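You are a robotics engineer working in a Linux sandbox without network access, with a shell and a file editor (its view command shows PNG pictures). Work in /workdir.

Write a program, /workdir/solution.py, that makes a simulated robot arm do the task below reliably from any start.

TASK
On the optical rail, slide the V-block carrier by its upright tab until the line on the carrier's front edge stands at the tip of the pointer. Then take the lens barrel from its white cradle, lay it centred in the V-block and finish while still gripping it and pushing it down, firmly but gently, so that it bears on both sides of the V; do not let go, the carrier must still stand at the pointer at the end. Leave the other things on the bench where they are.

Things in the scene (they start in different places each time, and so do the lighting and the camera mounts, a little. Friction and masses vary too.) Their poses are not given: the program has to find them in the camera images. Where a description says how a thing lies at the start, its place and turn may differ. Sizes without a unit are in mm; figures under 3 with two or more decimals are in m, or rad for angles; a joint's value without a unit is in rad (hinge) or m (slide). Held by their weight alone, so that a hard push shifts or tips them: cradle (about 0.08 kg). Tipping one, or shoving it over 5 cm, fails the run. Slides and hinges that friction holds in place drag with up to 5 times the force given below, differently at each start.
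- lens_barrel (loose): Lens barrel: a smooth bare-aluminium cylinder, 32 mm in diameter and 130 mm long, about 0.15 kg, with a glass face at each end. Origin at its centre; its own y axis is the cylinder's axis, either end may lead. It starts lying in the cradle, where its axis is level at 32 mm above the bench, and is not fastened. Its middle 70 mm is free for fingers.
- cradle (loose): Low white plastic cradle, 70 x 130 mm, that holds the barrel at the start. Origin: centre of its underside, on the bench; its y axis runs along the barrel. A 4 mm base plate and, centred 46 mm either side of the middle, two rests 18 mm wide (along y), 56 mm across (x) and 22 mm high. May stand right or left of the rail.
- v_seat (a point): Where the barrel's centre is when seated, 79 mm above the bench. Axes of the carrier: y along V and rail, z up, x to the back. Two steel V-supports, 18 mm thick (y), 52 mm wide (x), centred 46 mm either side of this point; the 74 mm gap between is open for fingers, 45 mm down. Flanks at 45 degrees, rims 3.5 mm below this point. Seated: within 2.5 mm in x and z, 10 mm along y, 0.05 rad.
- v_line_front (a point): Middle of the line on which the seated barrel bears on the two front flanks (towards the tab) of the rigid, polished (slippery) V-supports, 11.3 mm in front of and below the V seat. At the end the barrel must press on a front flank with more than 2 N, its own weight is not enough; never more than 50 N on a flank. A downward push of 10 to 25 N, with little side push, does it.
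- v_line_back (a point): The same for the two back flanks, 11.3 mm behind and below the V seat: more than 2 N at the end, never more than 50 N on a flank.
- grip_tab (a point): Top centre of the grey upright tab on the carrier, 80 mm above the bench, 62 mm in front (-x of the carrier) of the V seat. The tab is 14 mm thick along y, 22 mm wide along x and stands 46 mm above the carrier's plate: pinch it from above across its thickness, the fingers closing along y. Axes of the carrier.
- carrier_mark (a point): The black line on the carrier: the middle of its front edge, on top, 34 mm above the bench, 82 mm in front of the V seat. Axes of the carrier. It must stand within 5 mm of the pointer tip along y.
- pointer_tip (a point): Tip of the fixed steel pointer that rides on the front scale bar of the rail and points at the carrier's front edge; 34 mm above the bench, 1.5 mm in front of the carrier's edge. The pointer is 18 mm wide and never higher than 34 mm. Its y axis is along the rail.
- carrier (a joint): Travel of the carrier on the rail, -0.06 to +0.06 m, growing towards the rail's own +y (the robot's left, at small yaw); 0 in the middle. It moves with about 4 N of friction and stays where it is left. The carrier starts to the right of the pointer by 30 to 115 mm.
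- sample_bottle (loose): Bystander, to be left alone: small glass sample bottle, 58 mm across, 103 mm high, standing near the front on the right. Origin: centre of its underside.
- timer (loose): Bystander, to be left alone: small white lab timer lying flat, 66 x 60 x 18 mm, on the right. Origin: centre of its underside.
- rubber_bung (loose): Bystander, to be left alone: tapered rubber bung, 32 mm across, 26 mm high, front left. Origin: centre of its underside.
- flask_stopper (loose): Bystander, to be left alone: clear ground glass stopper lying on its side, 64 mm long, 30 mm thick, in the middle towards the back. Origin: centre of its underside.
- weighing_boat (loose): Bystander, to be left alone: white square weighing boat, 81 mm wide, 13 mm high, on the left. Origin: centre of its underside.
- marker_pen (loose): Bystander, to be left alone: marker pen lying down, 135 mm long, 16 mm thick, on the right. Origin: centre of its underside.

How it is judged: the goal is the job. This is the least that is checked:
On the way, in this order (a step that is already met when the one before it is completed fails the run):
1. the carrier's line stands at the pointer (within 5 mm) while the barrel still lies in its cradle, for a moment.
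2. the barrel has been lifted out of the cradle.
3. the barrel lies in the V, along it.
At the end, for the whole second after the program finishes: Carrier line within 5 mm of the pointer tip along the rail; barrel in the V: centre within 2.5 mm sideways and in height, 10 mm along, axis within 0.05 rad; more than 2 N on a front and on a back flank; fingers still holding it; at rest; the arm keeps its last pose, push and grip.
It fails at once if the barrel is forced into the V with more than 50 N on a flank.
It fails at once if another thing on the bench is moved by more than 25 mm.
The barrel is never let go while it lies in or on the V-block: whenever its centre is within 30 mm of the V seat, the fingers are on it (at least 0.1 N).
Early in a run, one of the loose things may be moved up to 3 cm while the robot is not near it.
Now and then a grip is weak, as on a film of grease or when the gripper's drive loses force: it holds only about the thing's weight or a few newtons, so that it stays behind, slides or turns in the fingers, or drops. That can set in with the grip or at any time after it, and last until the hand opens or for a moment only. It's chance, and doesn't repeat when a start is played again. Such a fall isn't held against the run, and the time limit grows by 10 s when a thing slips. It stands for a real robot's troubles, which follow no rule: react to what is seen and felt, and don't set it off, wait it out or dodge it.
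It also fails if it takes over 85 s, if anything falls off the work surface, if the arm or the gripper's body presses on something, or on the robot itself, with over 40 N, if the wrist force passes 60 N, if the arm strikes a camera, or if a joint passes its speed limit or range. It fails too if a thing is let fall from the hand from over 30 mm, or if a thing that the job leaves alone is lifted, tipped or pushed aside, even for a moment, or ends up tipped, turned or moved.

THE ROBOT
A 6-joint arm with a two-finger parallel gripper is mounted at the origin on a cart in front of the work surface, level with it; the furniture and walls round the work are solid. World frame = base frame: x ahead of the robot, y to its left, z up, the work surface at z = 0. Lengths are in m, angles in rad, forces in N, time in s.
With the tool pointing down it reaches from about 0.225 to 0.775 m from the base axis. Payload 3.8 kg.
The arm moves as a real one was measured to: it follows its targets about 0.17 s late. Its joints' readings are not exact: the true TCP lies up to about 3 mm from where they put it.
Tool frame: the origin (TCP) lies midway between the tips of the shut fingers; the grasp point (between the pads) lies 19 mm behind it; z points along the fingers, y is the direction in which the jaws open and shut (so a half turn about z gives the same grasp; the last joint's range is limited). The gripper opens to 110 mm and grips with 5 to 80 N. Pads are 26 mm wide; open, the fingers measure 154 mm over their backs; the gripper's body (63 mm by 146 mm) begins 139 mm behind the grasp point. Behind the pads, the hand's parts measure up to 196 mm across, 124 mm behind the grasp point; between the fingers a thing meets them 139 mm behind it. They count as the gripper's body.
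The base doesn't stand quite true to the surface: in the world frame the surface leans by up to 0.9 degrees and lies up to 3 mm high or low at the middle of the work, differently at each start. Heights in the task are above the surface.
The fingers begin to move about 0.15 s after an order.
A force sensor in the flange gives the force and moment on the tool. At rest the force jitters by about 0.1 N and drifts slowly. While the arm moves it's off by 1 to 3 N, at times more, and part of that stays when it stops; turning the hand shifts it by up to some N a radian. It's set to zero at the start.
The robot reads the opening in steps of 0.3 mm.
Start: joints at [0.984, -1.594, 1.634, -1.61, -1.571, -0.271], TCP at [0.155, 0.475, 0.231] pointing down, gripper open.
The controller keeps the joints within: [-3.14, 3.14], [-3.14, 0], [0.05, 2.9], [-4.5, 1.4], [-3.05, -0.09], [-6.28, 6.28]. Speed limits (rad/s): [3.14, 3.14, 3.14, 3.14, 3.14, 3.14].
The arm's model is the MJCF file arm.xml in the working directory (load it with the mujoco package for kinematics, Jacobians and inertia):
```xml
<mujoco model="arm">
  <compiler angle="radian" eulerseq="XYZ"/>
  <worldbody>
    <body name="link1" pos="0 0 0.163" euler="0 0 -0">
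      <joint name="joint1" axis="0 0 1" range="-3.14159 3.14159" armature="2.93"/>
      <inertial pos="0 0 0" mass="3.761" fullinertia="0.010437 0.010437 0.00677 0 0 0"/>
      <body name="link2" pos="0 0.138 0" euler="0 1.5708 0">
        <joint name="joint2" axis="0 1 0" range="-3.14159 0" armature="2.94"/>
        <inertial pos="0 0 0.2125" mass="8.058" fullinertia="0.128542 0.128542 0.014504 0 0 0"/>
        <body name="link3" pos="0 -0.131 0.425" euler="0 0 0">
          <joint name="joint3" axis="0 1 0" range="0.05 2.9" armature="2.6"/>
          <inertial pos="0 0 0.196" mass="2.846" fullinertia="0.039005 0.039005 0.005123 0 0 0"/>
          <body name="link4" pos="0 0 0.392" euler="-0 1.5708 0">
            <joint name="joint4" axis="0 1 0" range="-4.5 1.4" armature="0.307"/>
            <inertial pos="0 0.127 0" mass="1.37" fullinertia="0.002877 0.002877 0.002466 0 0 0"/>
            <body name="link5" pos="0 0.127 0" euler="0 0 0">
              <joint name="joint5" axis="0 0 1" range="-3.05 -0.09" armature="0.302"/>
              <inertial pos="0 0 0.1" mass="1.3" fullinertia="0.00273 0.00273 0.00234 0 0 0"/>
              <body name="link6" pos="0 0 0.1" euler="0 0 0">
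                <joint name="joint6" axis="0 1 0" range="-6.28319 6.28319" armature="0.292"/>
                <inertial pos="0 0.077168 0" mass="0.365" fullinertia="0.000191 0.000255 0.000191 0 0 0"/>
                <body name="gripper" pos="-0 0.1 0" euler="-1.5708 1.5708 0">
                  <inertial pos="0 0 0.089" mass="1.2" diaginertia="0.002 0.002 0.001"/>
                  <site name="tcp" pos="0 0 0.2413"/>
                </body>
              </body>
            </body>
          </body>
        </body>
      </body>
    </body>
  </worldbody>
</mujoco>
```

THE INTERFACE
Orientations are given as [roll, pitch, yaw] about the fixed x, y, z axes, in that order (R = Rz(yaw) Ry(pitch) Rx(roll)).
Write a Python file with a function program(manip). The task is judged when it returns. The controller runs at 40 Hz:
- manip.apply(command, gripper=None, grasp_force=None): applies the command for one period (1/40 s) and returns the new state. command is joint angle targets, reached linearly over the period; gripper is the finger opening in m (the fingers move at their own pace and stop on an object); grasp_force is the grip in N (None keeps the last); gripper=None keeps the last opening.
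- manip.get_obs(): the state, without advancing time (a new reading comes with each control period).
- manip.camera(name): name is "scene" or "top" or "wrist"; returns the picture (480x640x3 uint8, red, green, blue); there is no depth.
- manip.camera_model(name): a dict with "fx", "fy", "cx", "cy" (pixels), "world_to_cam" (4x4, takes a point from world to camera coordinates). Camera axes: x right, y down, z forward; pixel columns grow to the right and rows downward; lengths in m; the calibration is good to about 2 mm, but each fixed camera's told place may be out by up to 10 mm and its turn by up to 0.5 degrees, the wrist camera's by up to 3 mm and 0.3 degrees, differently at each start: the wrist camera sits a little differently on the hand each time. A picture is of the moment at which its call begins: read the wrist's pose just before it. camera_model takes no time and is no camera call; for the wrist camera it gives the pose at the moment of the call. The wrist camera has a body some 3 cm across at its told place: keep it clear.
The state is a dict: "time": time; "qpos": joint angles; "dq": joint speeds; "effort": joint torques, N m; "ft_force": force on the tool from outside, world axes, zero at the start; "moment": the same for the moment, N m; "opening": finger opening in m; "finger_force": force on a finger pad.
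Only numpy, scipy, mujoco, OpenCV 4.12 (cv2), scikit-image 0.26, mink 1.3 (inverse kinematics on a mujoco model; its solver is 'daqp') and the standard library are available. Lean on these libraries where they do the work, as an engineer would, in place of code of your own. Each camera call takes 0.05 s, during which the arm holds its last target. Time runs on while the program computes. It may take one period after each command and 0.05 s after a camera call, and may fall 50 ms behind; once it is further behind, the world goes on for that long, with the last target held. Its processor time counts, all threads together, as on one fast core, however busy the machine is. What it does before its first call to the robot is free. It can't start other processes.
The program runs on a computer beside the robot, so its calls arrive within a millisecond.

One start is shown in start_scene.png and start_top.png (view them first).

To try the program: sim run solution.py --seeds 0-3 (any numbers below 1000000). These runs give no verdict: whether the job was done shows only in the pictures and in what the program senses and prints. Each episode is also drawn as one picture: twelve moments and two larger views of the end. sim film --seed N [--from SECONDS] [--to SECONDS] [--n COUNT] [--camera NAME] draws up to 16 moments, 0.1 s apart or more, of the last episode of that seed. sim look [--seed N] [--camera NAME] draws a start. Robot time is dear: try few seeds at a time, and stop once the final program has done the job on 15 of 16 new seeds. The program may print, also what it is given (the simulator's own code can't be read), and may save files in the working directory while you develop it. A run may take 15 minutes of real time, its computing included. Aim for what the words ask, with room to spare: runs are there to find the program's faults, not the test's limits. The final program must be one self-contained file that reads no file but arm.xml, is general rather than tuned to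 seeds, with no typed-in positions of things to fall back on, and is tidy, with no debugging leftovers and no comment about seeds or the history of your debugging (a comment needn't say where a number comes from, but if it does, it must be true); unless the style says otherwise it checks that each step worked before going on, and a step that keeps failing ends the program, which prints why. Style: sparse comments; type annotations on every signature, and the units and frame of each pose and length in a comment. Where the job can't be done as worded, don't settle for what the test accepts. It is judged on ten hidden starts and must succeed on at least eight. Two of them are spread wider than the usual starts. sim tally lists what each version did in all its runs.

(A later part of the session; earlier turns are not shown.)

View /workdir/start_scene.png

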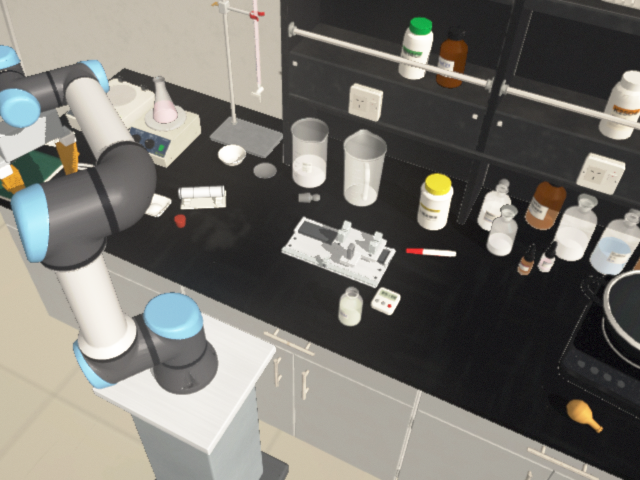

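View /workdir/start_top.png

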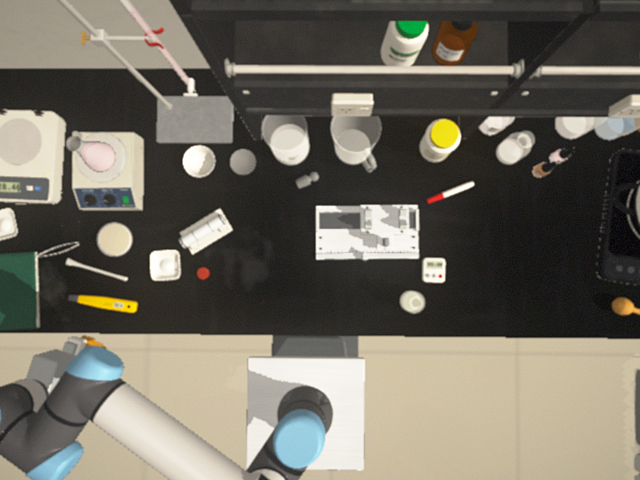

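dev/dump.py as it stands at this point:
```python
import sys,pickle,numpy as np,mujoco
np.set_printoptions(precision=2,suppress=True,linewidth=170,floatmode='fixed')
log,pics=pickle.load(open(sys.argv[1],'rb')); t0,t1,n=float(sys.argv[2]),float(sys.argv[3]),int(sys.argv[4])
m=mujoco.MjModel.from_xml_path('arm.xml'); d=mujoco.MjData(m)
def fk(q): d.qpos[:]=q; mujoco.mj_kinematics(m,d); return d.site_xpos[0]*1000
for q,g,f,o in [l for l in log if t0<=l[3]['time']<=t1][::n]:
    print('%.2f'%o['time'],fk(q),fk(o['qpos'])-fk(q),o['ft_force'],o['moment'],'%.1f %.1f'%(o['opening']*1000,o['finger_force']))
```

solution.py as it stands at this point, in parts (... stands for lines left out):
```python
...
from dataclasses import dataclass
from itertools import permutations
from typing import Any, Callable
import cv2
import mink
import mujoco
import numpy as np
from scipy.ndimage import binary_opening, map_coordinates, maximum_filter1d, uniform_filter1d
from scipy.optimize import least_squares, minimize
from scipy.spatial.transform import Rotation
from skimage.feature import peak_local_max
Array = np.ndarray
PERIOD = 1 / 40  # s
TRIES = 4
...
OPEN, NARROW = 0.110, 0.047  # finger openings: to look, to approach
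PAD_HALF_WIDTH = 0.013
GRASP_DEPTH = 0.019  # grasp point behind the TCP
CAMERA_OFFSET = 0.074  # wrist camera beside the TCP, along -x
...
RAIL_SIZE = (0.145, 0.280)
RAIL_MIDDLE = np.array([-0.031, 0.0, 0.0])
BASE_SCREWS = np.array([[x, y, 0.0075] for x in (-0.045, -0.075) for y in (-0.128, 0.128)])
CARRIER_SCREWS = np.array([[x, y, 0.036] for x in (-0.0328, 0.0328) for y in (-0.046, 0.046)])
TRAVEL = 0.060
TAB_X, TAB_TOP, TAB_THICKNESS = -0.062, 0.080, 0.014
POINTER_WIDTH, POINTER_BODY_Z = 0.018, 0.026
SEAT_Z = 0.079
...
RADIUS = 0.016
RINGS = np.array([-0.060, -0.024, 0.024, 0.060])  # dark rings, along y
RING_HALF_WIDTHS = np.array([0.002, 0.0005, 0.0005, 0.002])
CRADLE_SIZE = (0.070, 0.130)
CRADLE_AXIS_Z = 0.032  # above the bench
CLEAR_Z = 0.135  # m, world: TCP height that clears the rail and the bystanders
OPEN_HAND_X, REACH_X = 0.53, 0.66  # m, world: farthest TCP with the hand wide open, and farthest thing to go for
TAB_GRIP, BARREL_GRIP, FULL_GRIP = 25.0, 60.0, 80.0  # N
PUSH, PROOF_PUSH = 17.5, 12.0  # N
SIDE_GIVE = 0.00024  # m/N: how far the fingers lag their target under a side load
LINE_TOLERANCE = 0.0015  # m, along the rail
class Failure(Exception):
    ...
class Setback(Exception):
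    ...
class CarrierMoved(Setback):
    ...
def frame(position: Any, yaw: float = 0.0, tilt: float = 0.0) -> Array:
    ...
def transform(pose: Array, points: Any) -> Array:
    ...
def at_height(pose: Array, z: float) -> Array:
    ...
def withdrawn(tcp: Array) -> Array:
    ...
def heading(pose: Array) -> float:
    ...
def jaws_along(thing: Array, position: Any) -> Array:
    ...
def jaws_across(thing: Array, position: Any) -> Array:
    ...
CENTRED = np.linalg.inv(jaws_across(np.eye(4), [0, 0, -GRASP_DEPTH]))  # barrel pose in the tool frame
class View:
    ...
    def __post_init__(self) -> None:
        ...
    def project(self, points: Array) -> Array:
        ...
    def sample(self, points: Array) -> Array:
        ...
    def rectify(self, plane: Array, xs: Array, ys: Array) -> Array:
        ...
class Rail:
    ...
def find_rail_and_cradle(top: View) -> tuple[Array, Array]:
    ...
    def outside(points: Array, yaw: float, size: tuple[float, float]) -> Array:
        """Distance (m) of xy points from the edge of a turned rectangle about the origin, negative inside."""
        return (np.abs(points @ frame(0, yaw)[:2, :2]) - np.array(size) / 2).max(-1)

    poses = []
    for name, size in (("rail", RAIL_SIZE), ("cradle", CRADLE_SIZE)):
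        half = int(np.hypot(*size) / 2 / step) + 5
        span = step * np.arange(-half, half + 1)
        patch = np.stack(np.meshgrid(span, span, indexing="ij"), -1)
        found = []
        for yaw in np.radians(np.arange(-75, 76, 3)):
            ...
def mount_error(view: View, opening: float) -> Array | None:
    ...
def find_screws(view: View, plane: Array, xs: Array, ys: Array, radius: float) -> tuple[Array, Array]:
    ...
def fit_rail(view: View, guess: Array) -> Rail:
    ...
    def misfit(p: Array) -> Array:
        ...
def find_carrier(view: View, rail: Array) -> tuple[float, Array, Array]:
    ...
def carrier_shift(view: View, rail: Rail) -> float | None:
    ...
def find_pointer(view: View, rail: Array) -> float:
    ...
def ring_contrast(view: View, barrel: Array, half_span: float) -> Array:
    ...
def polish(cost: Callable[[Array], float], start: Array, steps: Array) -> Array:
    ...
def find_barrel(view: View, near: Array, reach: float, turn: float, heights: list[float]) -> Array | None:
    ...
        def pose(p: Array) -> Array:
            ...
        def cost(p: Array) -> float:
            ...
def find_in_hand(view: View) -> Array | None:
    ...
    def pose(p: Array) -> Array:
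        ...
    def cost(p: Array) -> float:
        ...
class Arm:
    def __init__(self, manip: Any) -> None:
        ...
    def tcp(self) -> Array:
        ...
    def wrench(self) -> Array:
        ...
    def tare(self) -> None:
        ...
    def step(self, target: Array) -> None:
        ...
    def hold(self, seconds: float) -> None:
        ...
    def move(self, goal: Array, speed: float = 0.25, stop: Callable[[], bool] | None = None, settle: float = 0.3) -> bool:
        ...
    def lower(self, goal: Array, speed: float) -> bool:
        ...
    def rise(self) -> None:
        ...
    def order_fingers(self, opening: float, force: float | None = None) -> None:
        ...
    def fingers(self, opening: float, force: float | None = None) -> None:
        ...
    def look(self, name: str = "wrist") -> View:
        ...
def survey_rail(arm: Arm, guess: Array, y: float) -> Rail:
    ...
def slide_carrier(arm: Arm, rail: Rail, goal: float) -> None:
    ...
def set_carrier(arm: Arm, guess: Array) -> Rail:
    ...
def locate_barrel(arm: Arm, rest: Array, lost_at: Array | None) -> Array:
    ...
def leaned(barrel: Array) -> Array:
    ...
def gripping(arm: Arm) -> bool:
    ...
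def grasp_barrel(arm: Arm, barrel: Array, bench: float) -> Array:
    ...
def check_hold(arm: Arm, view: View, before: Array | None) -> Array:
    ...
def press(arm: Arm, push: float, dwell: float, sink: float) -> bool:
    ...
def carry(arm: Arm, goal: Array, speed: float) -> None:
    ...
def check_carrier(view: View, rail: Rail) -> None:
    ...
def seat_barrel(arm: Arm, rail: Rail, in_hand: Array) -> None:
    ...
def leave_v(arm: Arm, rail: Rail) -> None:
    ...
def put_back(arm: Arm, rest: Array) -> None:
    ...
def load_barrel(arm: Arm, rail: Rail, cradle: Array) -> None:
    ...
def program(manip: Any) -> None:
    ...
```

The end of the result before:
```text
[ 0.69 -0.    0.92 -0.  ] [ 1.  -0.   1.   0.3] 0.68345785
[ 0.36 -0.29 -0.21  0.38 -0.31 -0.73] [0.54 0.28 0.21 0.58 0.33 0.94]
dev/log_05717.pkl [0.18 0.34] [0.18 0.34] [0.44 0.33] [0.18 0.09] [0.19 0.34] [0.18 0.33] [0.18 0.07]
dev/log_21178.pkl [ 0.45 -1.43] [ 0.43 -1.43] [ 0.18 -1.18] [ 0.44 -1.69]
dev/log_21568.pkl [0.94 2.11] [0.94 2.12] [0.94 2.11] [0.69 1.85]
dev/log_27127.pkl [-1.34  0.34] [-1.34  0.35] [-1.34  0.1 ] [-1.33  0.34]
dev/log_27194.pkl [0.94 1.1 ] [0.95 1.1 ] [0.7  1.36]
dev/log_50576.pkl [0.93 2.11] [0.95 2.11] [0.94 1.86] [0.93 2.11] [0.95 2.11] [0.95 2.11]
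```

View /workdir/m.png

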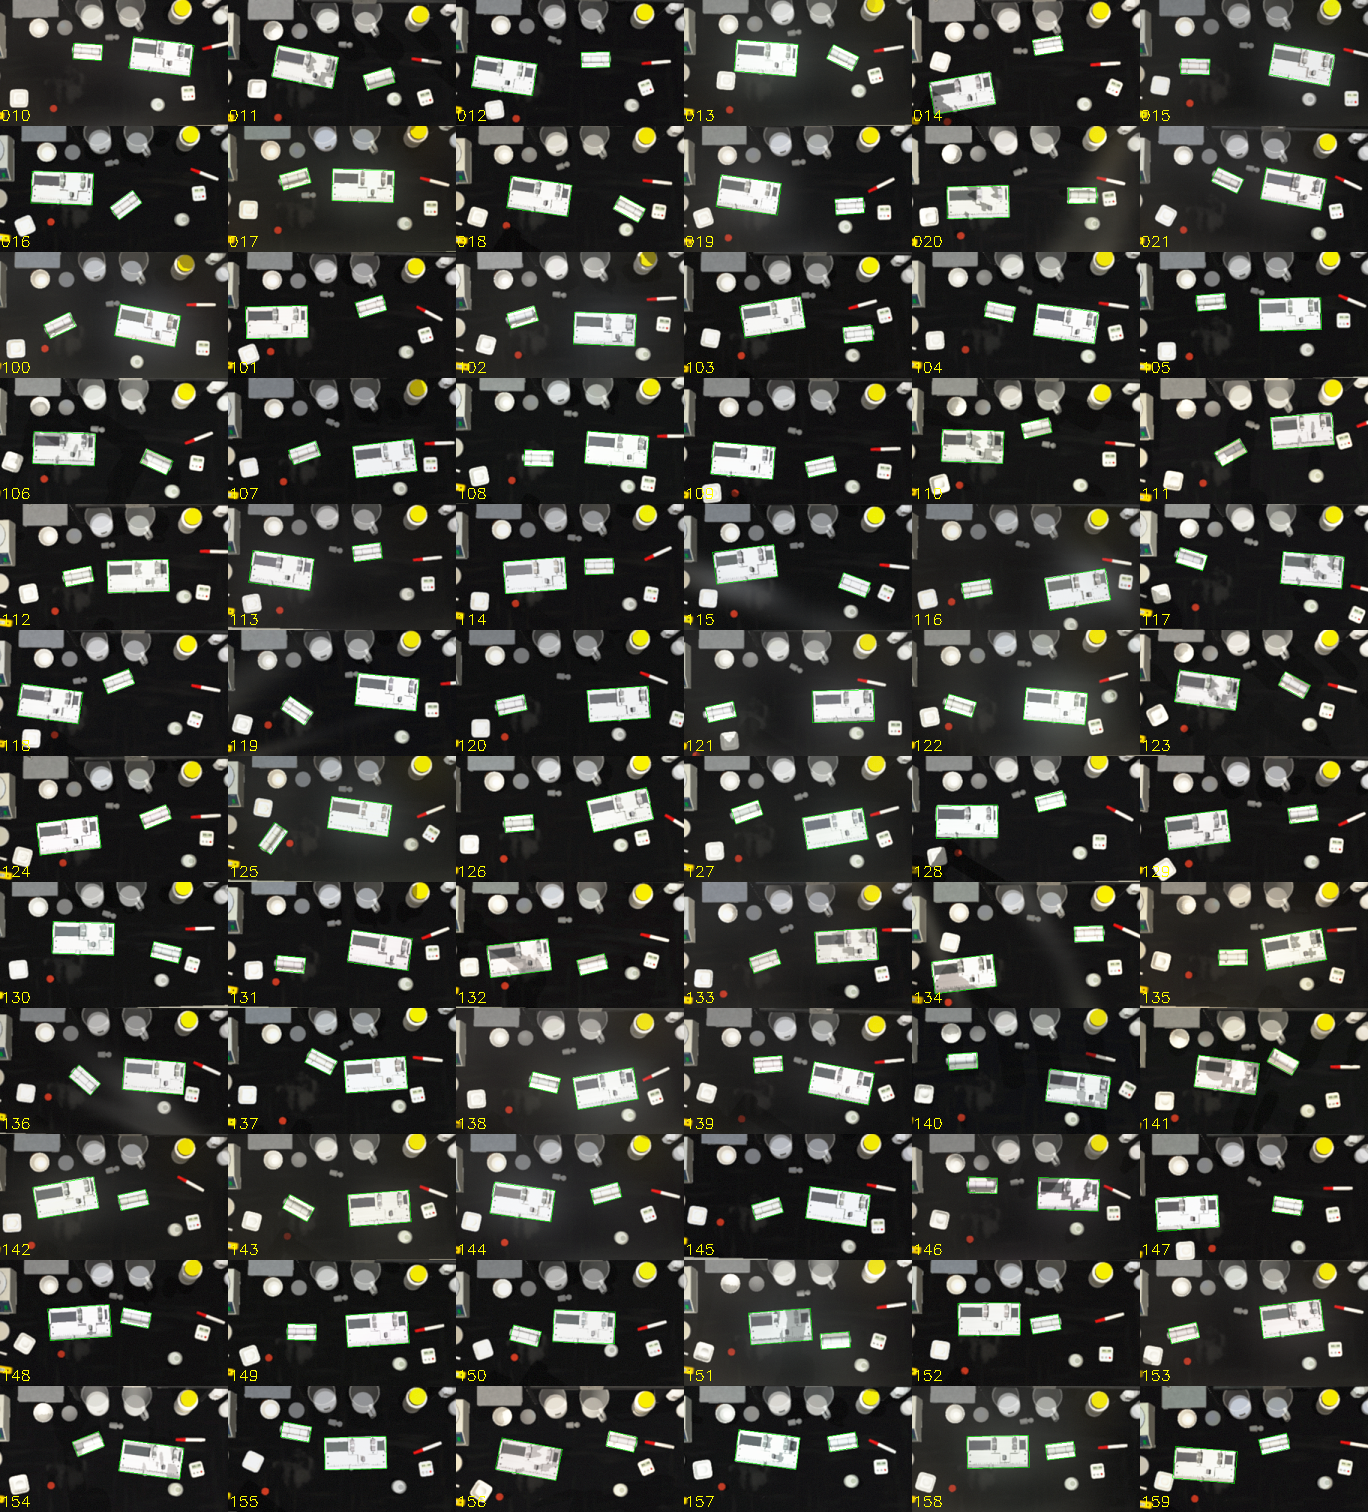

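```bash
cd /workdir; sed -i 's/np.arange(-75, 76, 3)/np.arange(-87, 90, 3)/' solution.py; python3 dev/t3.py | head -2; cat solution.py dev/rec.py > dev/run.py; sim run dev/run.py --seeds 14,19,20,125
```

```text
[ 0.69 -0.    0.92 -0.  ] [1.   0.05 1.   0.36] 0.5641763
[ 0.36 -0.29 -0.21  0.38 -0.31 -0.73] [0.54 0.28 0.21 0.58 0.33 0.94]
seed 14: ran (41.67 s, 1.72 s of it while the program computed)
  peaks (forces smoothed over 0.04 s; joint_speed as a share of its limit): {'wrist_N': 15.07, 'joint_speed': 0.64}
  printed:
    [10.6] the line stands -0.3 mm from the pointer
    [21.0] trying again: the grip does not hold a trial push
    [35.0] carrier shift 0.0012500000000000358
    [40.3] seat error [-0.0013  0.      0.0003] [ 0.      1.     -0.0098]
    [40.3] carrier shift 0.0010000000000000356
    [40.3] done: pushing the barrel into the V with 17 N
    [40.3] dev/log_27194.pkl
seed 19: ran (29.87 s, 0.28 s of it while the program computed)
  peaks (forces smoothed over 0.04 s; joint_speed as a share of its limit): {'wrist_N': 15.03, 'joint_speed': 0.65}
  printed:
    [11.3] the line stands +0.6 mm from the pointer
    [23.4] carrier shift 0.001500000000000036
    [28.5] seat error [-0.0012  0.0006  0.0018] [-0.      0.9998  0.018 ]
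    [28.5] carrier shift 0.001500000000000036
    [28.5] done: pushing the barrel into the V with 17 N
    [28.5] dev/log_27127.pkl
seed 20: ran (30.19 s, 0.29 s of it while the program computed)
  peaks (forces smoothed over 0.04 s; joint_speed as a share of its limit): {'wrist_N': 14.54, 'joint_speed': 0.57}
  printed:
    [11.3] the line stands -1.3 mm from the pointer
    [23.8] carrier shift -0.000749999999999966
    [28.8] seat error [-0.0011  0.0004  0.0016] [ 0.      1.     -0.0071]
    [28.8] carrier shift -0.0004999999999999657
    [28.8] done: pushing the barrel into the V with 16 N
    [28.8] dev/log_05717.pkl
seed 125: ran (30.65 s, 0.28 s of it while the program computed)
  peaks (forces smoothed over 0.04 s; joint_speed as a share of its limit): {'wrist_N': 14.76, 'joint_speed': 0.34}
  printed:
    [12.2] the line stands -0.4 mm from the pointer
    [24.6] carrier shift 0.0007500000000000354
    [29.3] seat error [-0.0004 -0.0001  0.0014] [-0.0002  1.      0.0001]
    [29.3] carrier shift 0.0012500000000000358
    [29.3] done: pushing the barrel into the V with 16 N
    [29.3] dev/log_61584.pkl
seed 14 drawn, picture: /workdir/pics/film_12_14.png
seed 19 drawn, picture: /workdir/pics/film_12_19.png
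seed 20 drawn, picture: /workdir/pics/film_12_20.png
seed 125 drawn, picture: /workdir/pics/film_12_125.png
4 run
```

```bash
cd /workdir; python3 dev/dump.py dev/log_27194.pkl 17.5 22.5 4; echo; python3 dev/dump.py dev/log_27194.pkl 29 32.5 6;  python3 -c "
import pickle,cv2,numpy as np
l,p=pickle.load(open('dev/log_27194.pkl','rb')); print([round(x[3]['time'],1) for x in p]); im=[x[1][...,::-1] for x in p[5:11]]
cv2.imwrite('m.png',np.vstack([np.hstack(im[i:i+2]) for i in (0,2,4)]))"
```

View /workdir/m.png

```text
17.52 [ 604.57 -131.21   68.90] [-0.02  0.00  0.01] [0.46 0.42 0.40] [-0.14  1.03  0.00] 47.0 0.0
17.62 [ 604.72 -131.17   68.53] [-0.15 -0.03  0.38] [0.25 0.43 0.22] [-0.14  1.03 -0.01] 47.0 0.0
17.72 [ 605.39 -131.01   66.89] [-0.68 -0.18  1.77] [0.16 0.56 0.52] [-0.13  1.02 -0.00] 47.0 0.0
17.82 [ 606.55 -130.73   64.03] [-1.38 -0.38  3.52] [-0.50  0.67  0.17] [-0.15  1.02 -0.00] 47.0 0.0
17.92 [ 608.14 -130.34   60.10] [-2.06 -0.54  5.24] [-0.48  0.16  0.59] [-0.13  1.03 -0.01] 47.0 0.0
18.02 [ 610.08 -129.87   55.32] [-2.65 -0.70  6.68] [ 0.86 -0.29  0.54] [-0.13  1.03 -0.01] 47.0 0.0
18.12 [ 612.25 -129.34   49.94] [-3.11 -0.80  7.83] [ 1.51 -0.10  0.12] [-0.13  1.04 -0.02] 47.0 0.0
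18.22 [ 614.56 -128.77   44.26] [-3.40 -0.88  8.55] [0.44 0.08 0.10] [-0.14  1.03 -0.01] 47.0 0.0
18.32 [ 616.86 -128.21   38.58] [-3.51 -0.89  8.80] [ 0.20 -0.08 -0.18] [-0.13  1.03 -0.01] 47.0 0.0
18.42 [ 619.04 -127.68   33.20] [-3.43 -0.88  8.57] [ 0.19 -0.56 -0.12] [-0.13  1.03 -0.02] 47.0 0.0
18.52 [ 620.98 -127.21   28.42] [-3.18 -0.81  7.87] [0.57 0.42 0.12] [-0.14  1.03 -0.01] 47.0 0.0
18.62 [ 622.57 -126.82   24.49] [-2.74 -0.68  6.76] [ 0.64  0.34 -0.56] [-0.14  1.03 -0.01] 47.0 0.0
18.72 [ 623.73 -126.53   21.63] [-2.17 -0.53  5.28] [ 0.42 -0.03  0.35] [-0.13  1.03 -0.02] 47.0 0.0
18.82 [ 624.39 -126.37   19.99] [-1.47 -0.34  3.55] [0.22 0.45 0.11] [-0.14  1.03 -0.01] 47.0 0.0
18.92 [ 624.55 -126.34   19.61] [-0.71 -0.14  1.61] [ 0.83 -0.12 -0.21] [-0.14  1.03 -0.02] 47.0 0.0
19.02 [ 624.55 -126.34   19.61] [-0.26 -0.04  0.50] [ 0.19 -0.17  0.08] [-0.13  1.02 -0.00] 47.0 0.0
19.12 [ 624.55 -126.34   19.61] [-0.07  0.00  0.15] [0.32 0.58 0.06] [-0.13  1.03 -0.01] 47.0 0.0
19.22 [ 624.55 -126.34   19.61] [-0.04 -0.01  0.03] [ 0.36  0.31 -0.02] [-0.13  1.03 -0.01] 47.0 0.0
19.32 [ 624.55 -126.34   19.61] [-0.01 -0.01  0.01] [ 0.45 -0.04  0.36] [-0.14  1.03 -0.00] 47.0 0.0
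19.42 [ 624.55 -126.34   19.61] [ 0.00 -0.00  0.01] [ 0.30 -0.12 -0.87] [-0.25  1.19 -0.04] 29.9 9.6
19.52 [ 624.55 -126.34   19.61] [-0.03  0.01 -0.04] [ 0.65  0.13 -0.08] [-0.15  1.05 -0.01] 28.7 59.9
19.67 [ 624.55 -126.34   19.61] [-0.01  0.00 -0.02] [0.50 0.33 0.12] [-0.14  1.02 -0.01] 29.9 7.6
19.77 [ 624.55 -126.34   19.61] [-0.00  0.01 -0.01] [0.39 0.16 0.05] [-0.14  1.03 -0.01] 30.9 2.9
19.87 [ 624.54 -126.34   19.41] [-0.00 -0.01  0.17] [0.59 0.09 0.16] [-0.13  1.02 -0.01] 30.9 2.9
19.97 [ 624.54 -126.34   19.21] [ 0.03 -0.01  0.30] [0.39 0.14 0.53] [-0.12  0.99 -0.01] 30.9 2.9
20.07 [ 624.54 -126.34   19.02] [ 0.05 -0.01  0.35] [0.56 0.42 0.45] [-0.13  0.96 -0.01] 30.9 2.9
20.17 [ 624.54 -126.34   18.82] [0.04 0.00 0.35] [0.55 0.34 0.65] [-0.14  0.95 -0.01] 30.9 2.9
20.27 [ 624.54 -126.34   18.62] [ 0.04 -0.02  0.36] [0.47 0.20 0.81] [-0.13  0.97 -0.00] 30.9 2.9
20.37 [ 624.53 -126.34   18.42] [ 0.05 -0.01  0.37] [0.56 0.26 0.42] [-0.13  0.96  0.00] 30.9 2.9
20.47 [ 624.53 -126.34   18.23] [ 0.05 -0.02  0.36] [0.33 0.17 0.56] [-0.12  0.96 -0.00] 30.9 2.9
20.57 [ 624.52 -126.34   18.03] [ 0.05 -0.02  0.36] [0.41 0.26 0.48] [-0.13  0.95 -0.01] 30.9 2.9
20.67 [ 624.52 -126.34   17.84] [ 0.04 -0.00  0.35] [0.71 0.35 0.61] [-0.13  0.96 -0.00] 30.9 2.9
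20.77 [ 624.52 -126.34   17.64] [ 0.04 -0.02  0.36] [0.21 0.38 0.42] [-0.14  0.96 -0.01] 30.9 2.9
20.87 [ 624.51 -126.34   17.45] [ 0.06 -0.01  0.37] [0.68 0.70 1.12] [-0.12  0.88 -0.00] 30.9 2.9
20.97 [ 624.52 -126.34   17.26] [ 0.09 -0.01  0.41] [0.78 0.67 0.79] [-0.11  0.81 -0.00] 30.9 2.9
21.07 [ 624.53 -126.34   17.16] [ 0.12 -0.01  0.34] [1.19 0.52 0.83] [-0.09  0.73 -0.00] 30.9 2.9
21.17 [ 624.53 -126.34   17.16] [ 0.14 -0.00  0.22] [1.14 0.47 1.07] [-0.09  0.68 -0.00] 30.9 2.9
21.27 [ 624.53 -126.34   17.16] [-0.00  0.01  0.02] [0.43 0.26 0.32] [-0.15  1.03 -0.00] 44.1 0.0
21.37 [ 624.53 -126.34   17.16] [0.00 0.01 0.01] [0.44 0.40 0.61] [-0.14  1.03 -0.01] 46.7 0.0
21.47 [ 624.53 -126.34   17.16] [0.01 0.00 0.01] [0.48 0.30 0.24] [-0.14  1.03 -0.00] 47.0 0.0
21.57 [ 623.47 -126.47   19.70] [ 1.03  0.12 -2.51] [0.53 0.42 0.12] [-0.14  1.02 -0.01] 47.0 0.0
21.67 [ 618.92 -127.04   30.54] [  4.67   0.66 -11.65] [ 0.99  0.40 -0.93] [-0.15  1.04 -0.01] 47.0 0.0
21.77 [ 611.47 -127.98   48.31] [  8.97   1.24 -22.21] [ 1.27  1.11 -1.36] [-0.15  1.04 -0.02] 47.0 0.0
21.87 [ 602.24 -129.14   70.31] [ 12.50   1.59 -30.27] [ 1.46 -0.13 -2.43] [-0.14  1.05 -0.01] 47.0 0.0
21.97 [ 592.64 -130.34   93.18] [ 14.34   1.61 -33.97] [ 0.67  0.99 -1.12] [-0.15  1.04 -0.01] 47.0 0.0
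22.07 [ 584.13 -131.41  113.46] [ 14.06   1.38 -32.59] [ 1.61 -0.28 -1.04] [-0.14  1.04 -0.02] 47.0 0.0
22.17 [ 578.02 -132.18  128.04] [ 11.60   0.98 -26.29] [ 0.28  0.51 -0.46] [-0.15  1.04 -0.01] 47.0 0.0
22.27 [ 575.22 -132.53  134.72] [  7.35   0.48 -15.99] [0.08 0.22 1.17] [-0.15  1.04 -0.01] 47.0 0.0
22.37 [ 574.33 -133.42  135.00] [ 3.77  0.90 -5.77] [0.67 0.00 1.23] [-0.14  1.03 -0.01] 47.0 0.0
22.47 [ 568.49 -140.06  135.00] [ 6.80  6.72 -1.84] [ 0.08  1.30 -0.94] [-0.06  1.07  0.03] 49.9 0.0

29.02 [ 624.97 -126.31   19.50] [-0.34 -0.05  0.67] [ 0.74 -0.04 -0.41] [-0.14  1.03 -0.01] 47.0 0.0
29.17 [ 624.97 -126.31   19.50] [-0.07  0.01  0.09] [ 0.66 -0.04  0.09] [-0.13  1.03 -0.01] 47.0 0.0
29.32 [ 624.97 -126.31   19.50] [-0.01  0.01  0.01] [ 0.75 -0.23  0.36] [-0.13  1.03 -0.02] 47.0 0.0
29.47 [ 624.97 -126.31   19.50] [-0.03  0.00 -0.03] [ 0.74 -0.31 -0.25] [-0.16  1.07 -0.01] 26.4 60.1
29.67 [ 624.97 -126.31   19.50] [-0.04  0.00 -0.05] [ 0.79 -0.05 -0.11] [-0.16  1.05 -0.02] 26.4 60.0
29.82 [ 624.97 -126.31   19.45] [-0.04  0.01 -0.01] [ 0.93 -0.18 -0.15] [-0.16  1.05 -0.02] 26.4 60.0
29.97 [ 624.95 -126.31   19.15] [ 0.00 -0.00  0.25] [ 0.05 -0.01  1.39] [-0.08  1.14  0.02] 26.4 60.0
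30.12 [ 624.89 -126.32   18.90] [ 0.12 -0.04  0.41] [-0.99  0.53  3.52] [0.04 1.16 0.06] 26.4 60.0
30.27 [ 624.79 -126.33   18.70] [ 0.28 -0.08  0.55] [-1.63  0.34  4.95] [0.09 1.13 0.08] 26.4 60.0
30.42 [ 624.65 -126.35   18.54] [ 0.42 -0.08  0.68] [-1.93  0.48  6.35] [0.16 1.05 0.09] 26.4 60.0
30.57 [ 624.52 -126.36   18.41] [ 0.52 -0.08  0.76] [-1.23  0.79  7.04] [0.24 0.85 0.09] 26.4 60.0
30.72 [ 624.42 -126.38   18.29] [ 0.60 -0.08  0.86] [-0.86  1.07  7.60] [0.29 0.66 0.10] 26.4 60.0
30.87 [ 624.34 -126.39   18.19] [ 0.66 -0.06  0.93] [-0.87  1.17  8.20] [0.35 0.51 0.11] 26.4 60.1
31.02 [ 624.27 -126.40   18.10] [ 0.72 -0.06  1.00] [-0.54  1.30  8.80] [0.41 0.41 0.12] 26.4 60.1
31.17 [ 624.21 -126.40   18.03] [ 0.76 -0.07  1.06] [-0.23  1.24  9.54] [0.45 0.31 0.13] 26.4 60.1
31.32 [ 623.16 -126.54   20.49] [ 1.76  0.06 -1.36] [2.41 1.24 6.23] [ 0.29 -0.21  0.06] 26.4 60.0
31.47 [ 617.94 -127.20   32.94] [  4.45   0.70 -11.38] [ 0.76  0.27 -1.57] [-0.17  1.22 -0.01] 26.4 59.9
31.62 [ 609.26 -128.29   53.62] [  8.05   1.11 -20.07] [ 0.14  0.87 -2.69] [-0.17  1.20 -0.01] 26.4 59.9
31.77 [ 598.76 -129.62   78.64] [ 10.38   1.29 -25.16] [ 1.71 -0.29 -3.55] [-0.19  1.22 -0.01] 26.4 59.9
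31.92 [ 588.44 -130.92  103.25] [ 10.77   1.19 -25.55] [ 0.44  0.91 -2.58] [-0.19  1.20 -0.01] 26.4 59.9
32.07 [ 580.24 -131.96  122.80] [  9.06   0.93 -21.18] [ 0.18 -0.31 -2.36] [-0.16  1.20 -0.02] 26.4 59.9
32.22 [ 575.71 -132.53  133.60] [  5.58   0.51 -12.84] [ 1.78 -0.56 -1.76] [-0.17  1.22 -0.01] 26.4 59.9
32.37 [ 574.77 -131.49  135.00] [ 1.96 -1.04 -3.47] [ 0.24  0.33 -0.53] [-0.18  1.20 -0.02] 26.4 59.9
[0.0, 2.0, 2.0, 10.6, 10.6, 13.3, 14.3, 17.3, 19.6, 23.3, 24.3, 27.4, 29.6, 35.0, 40.3]
```

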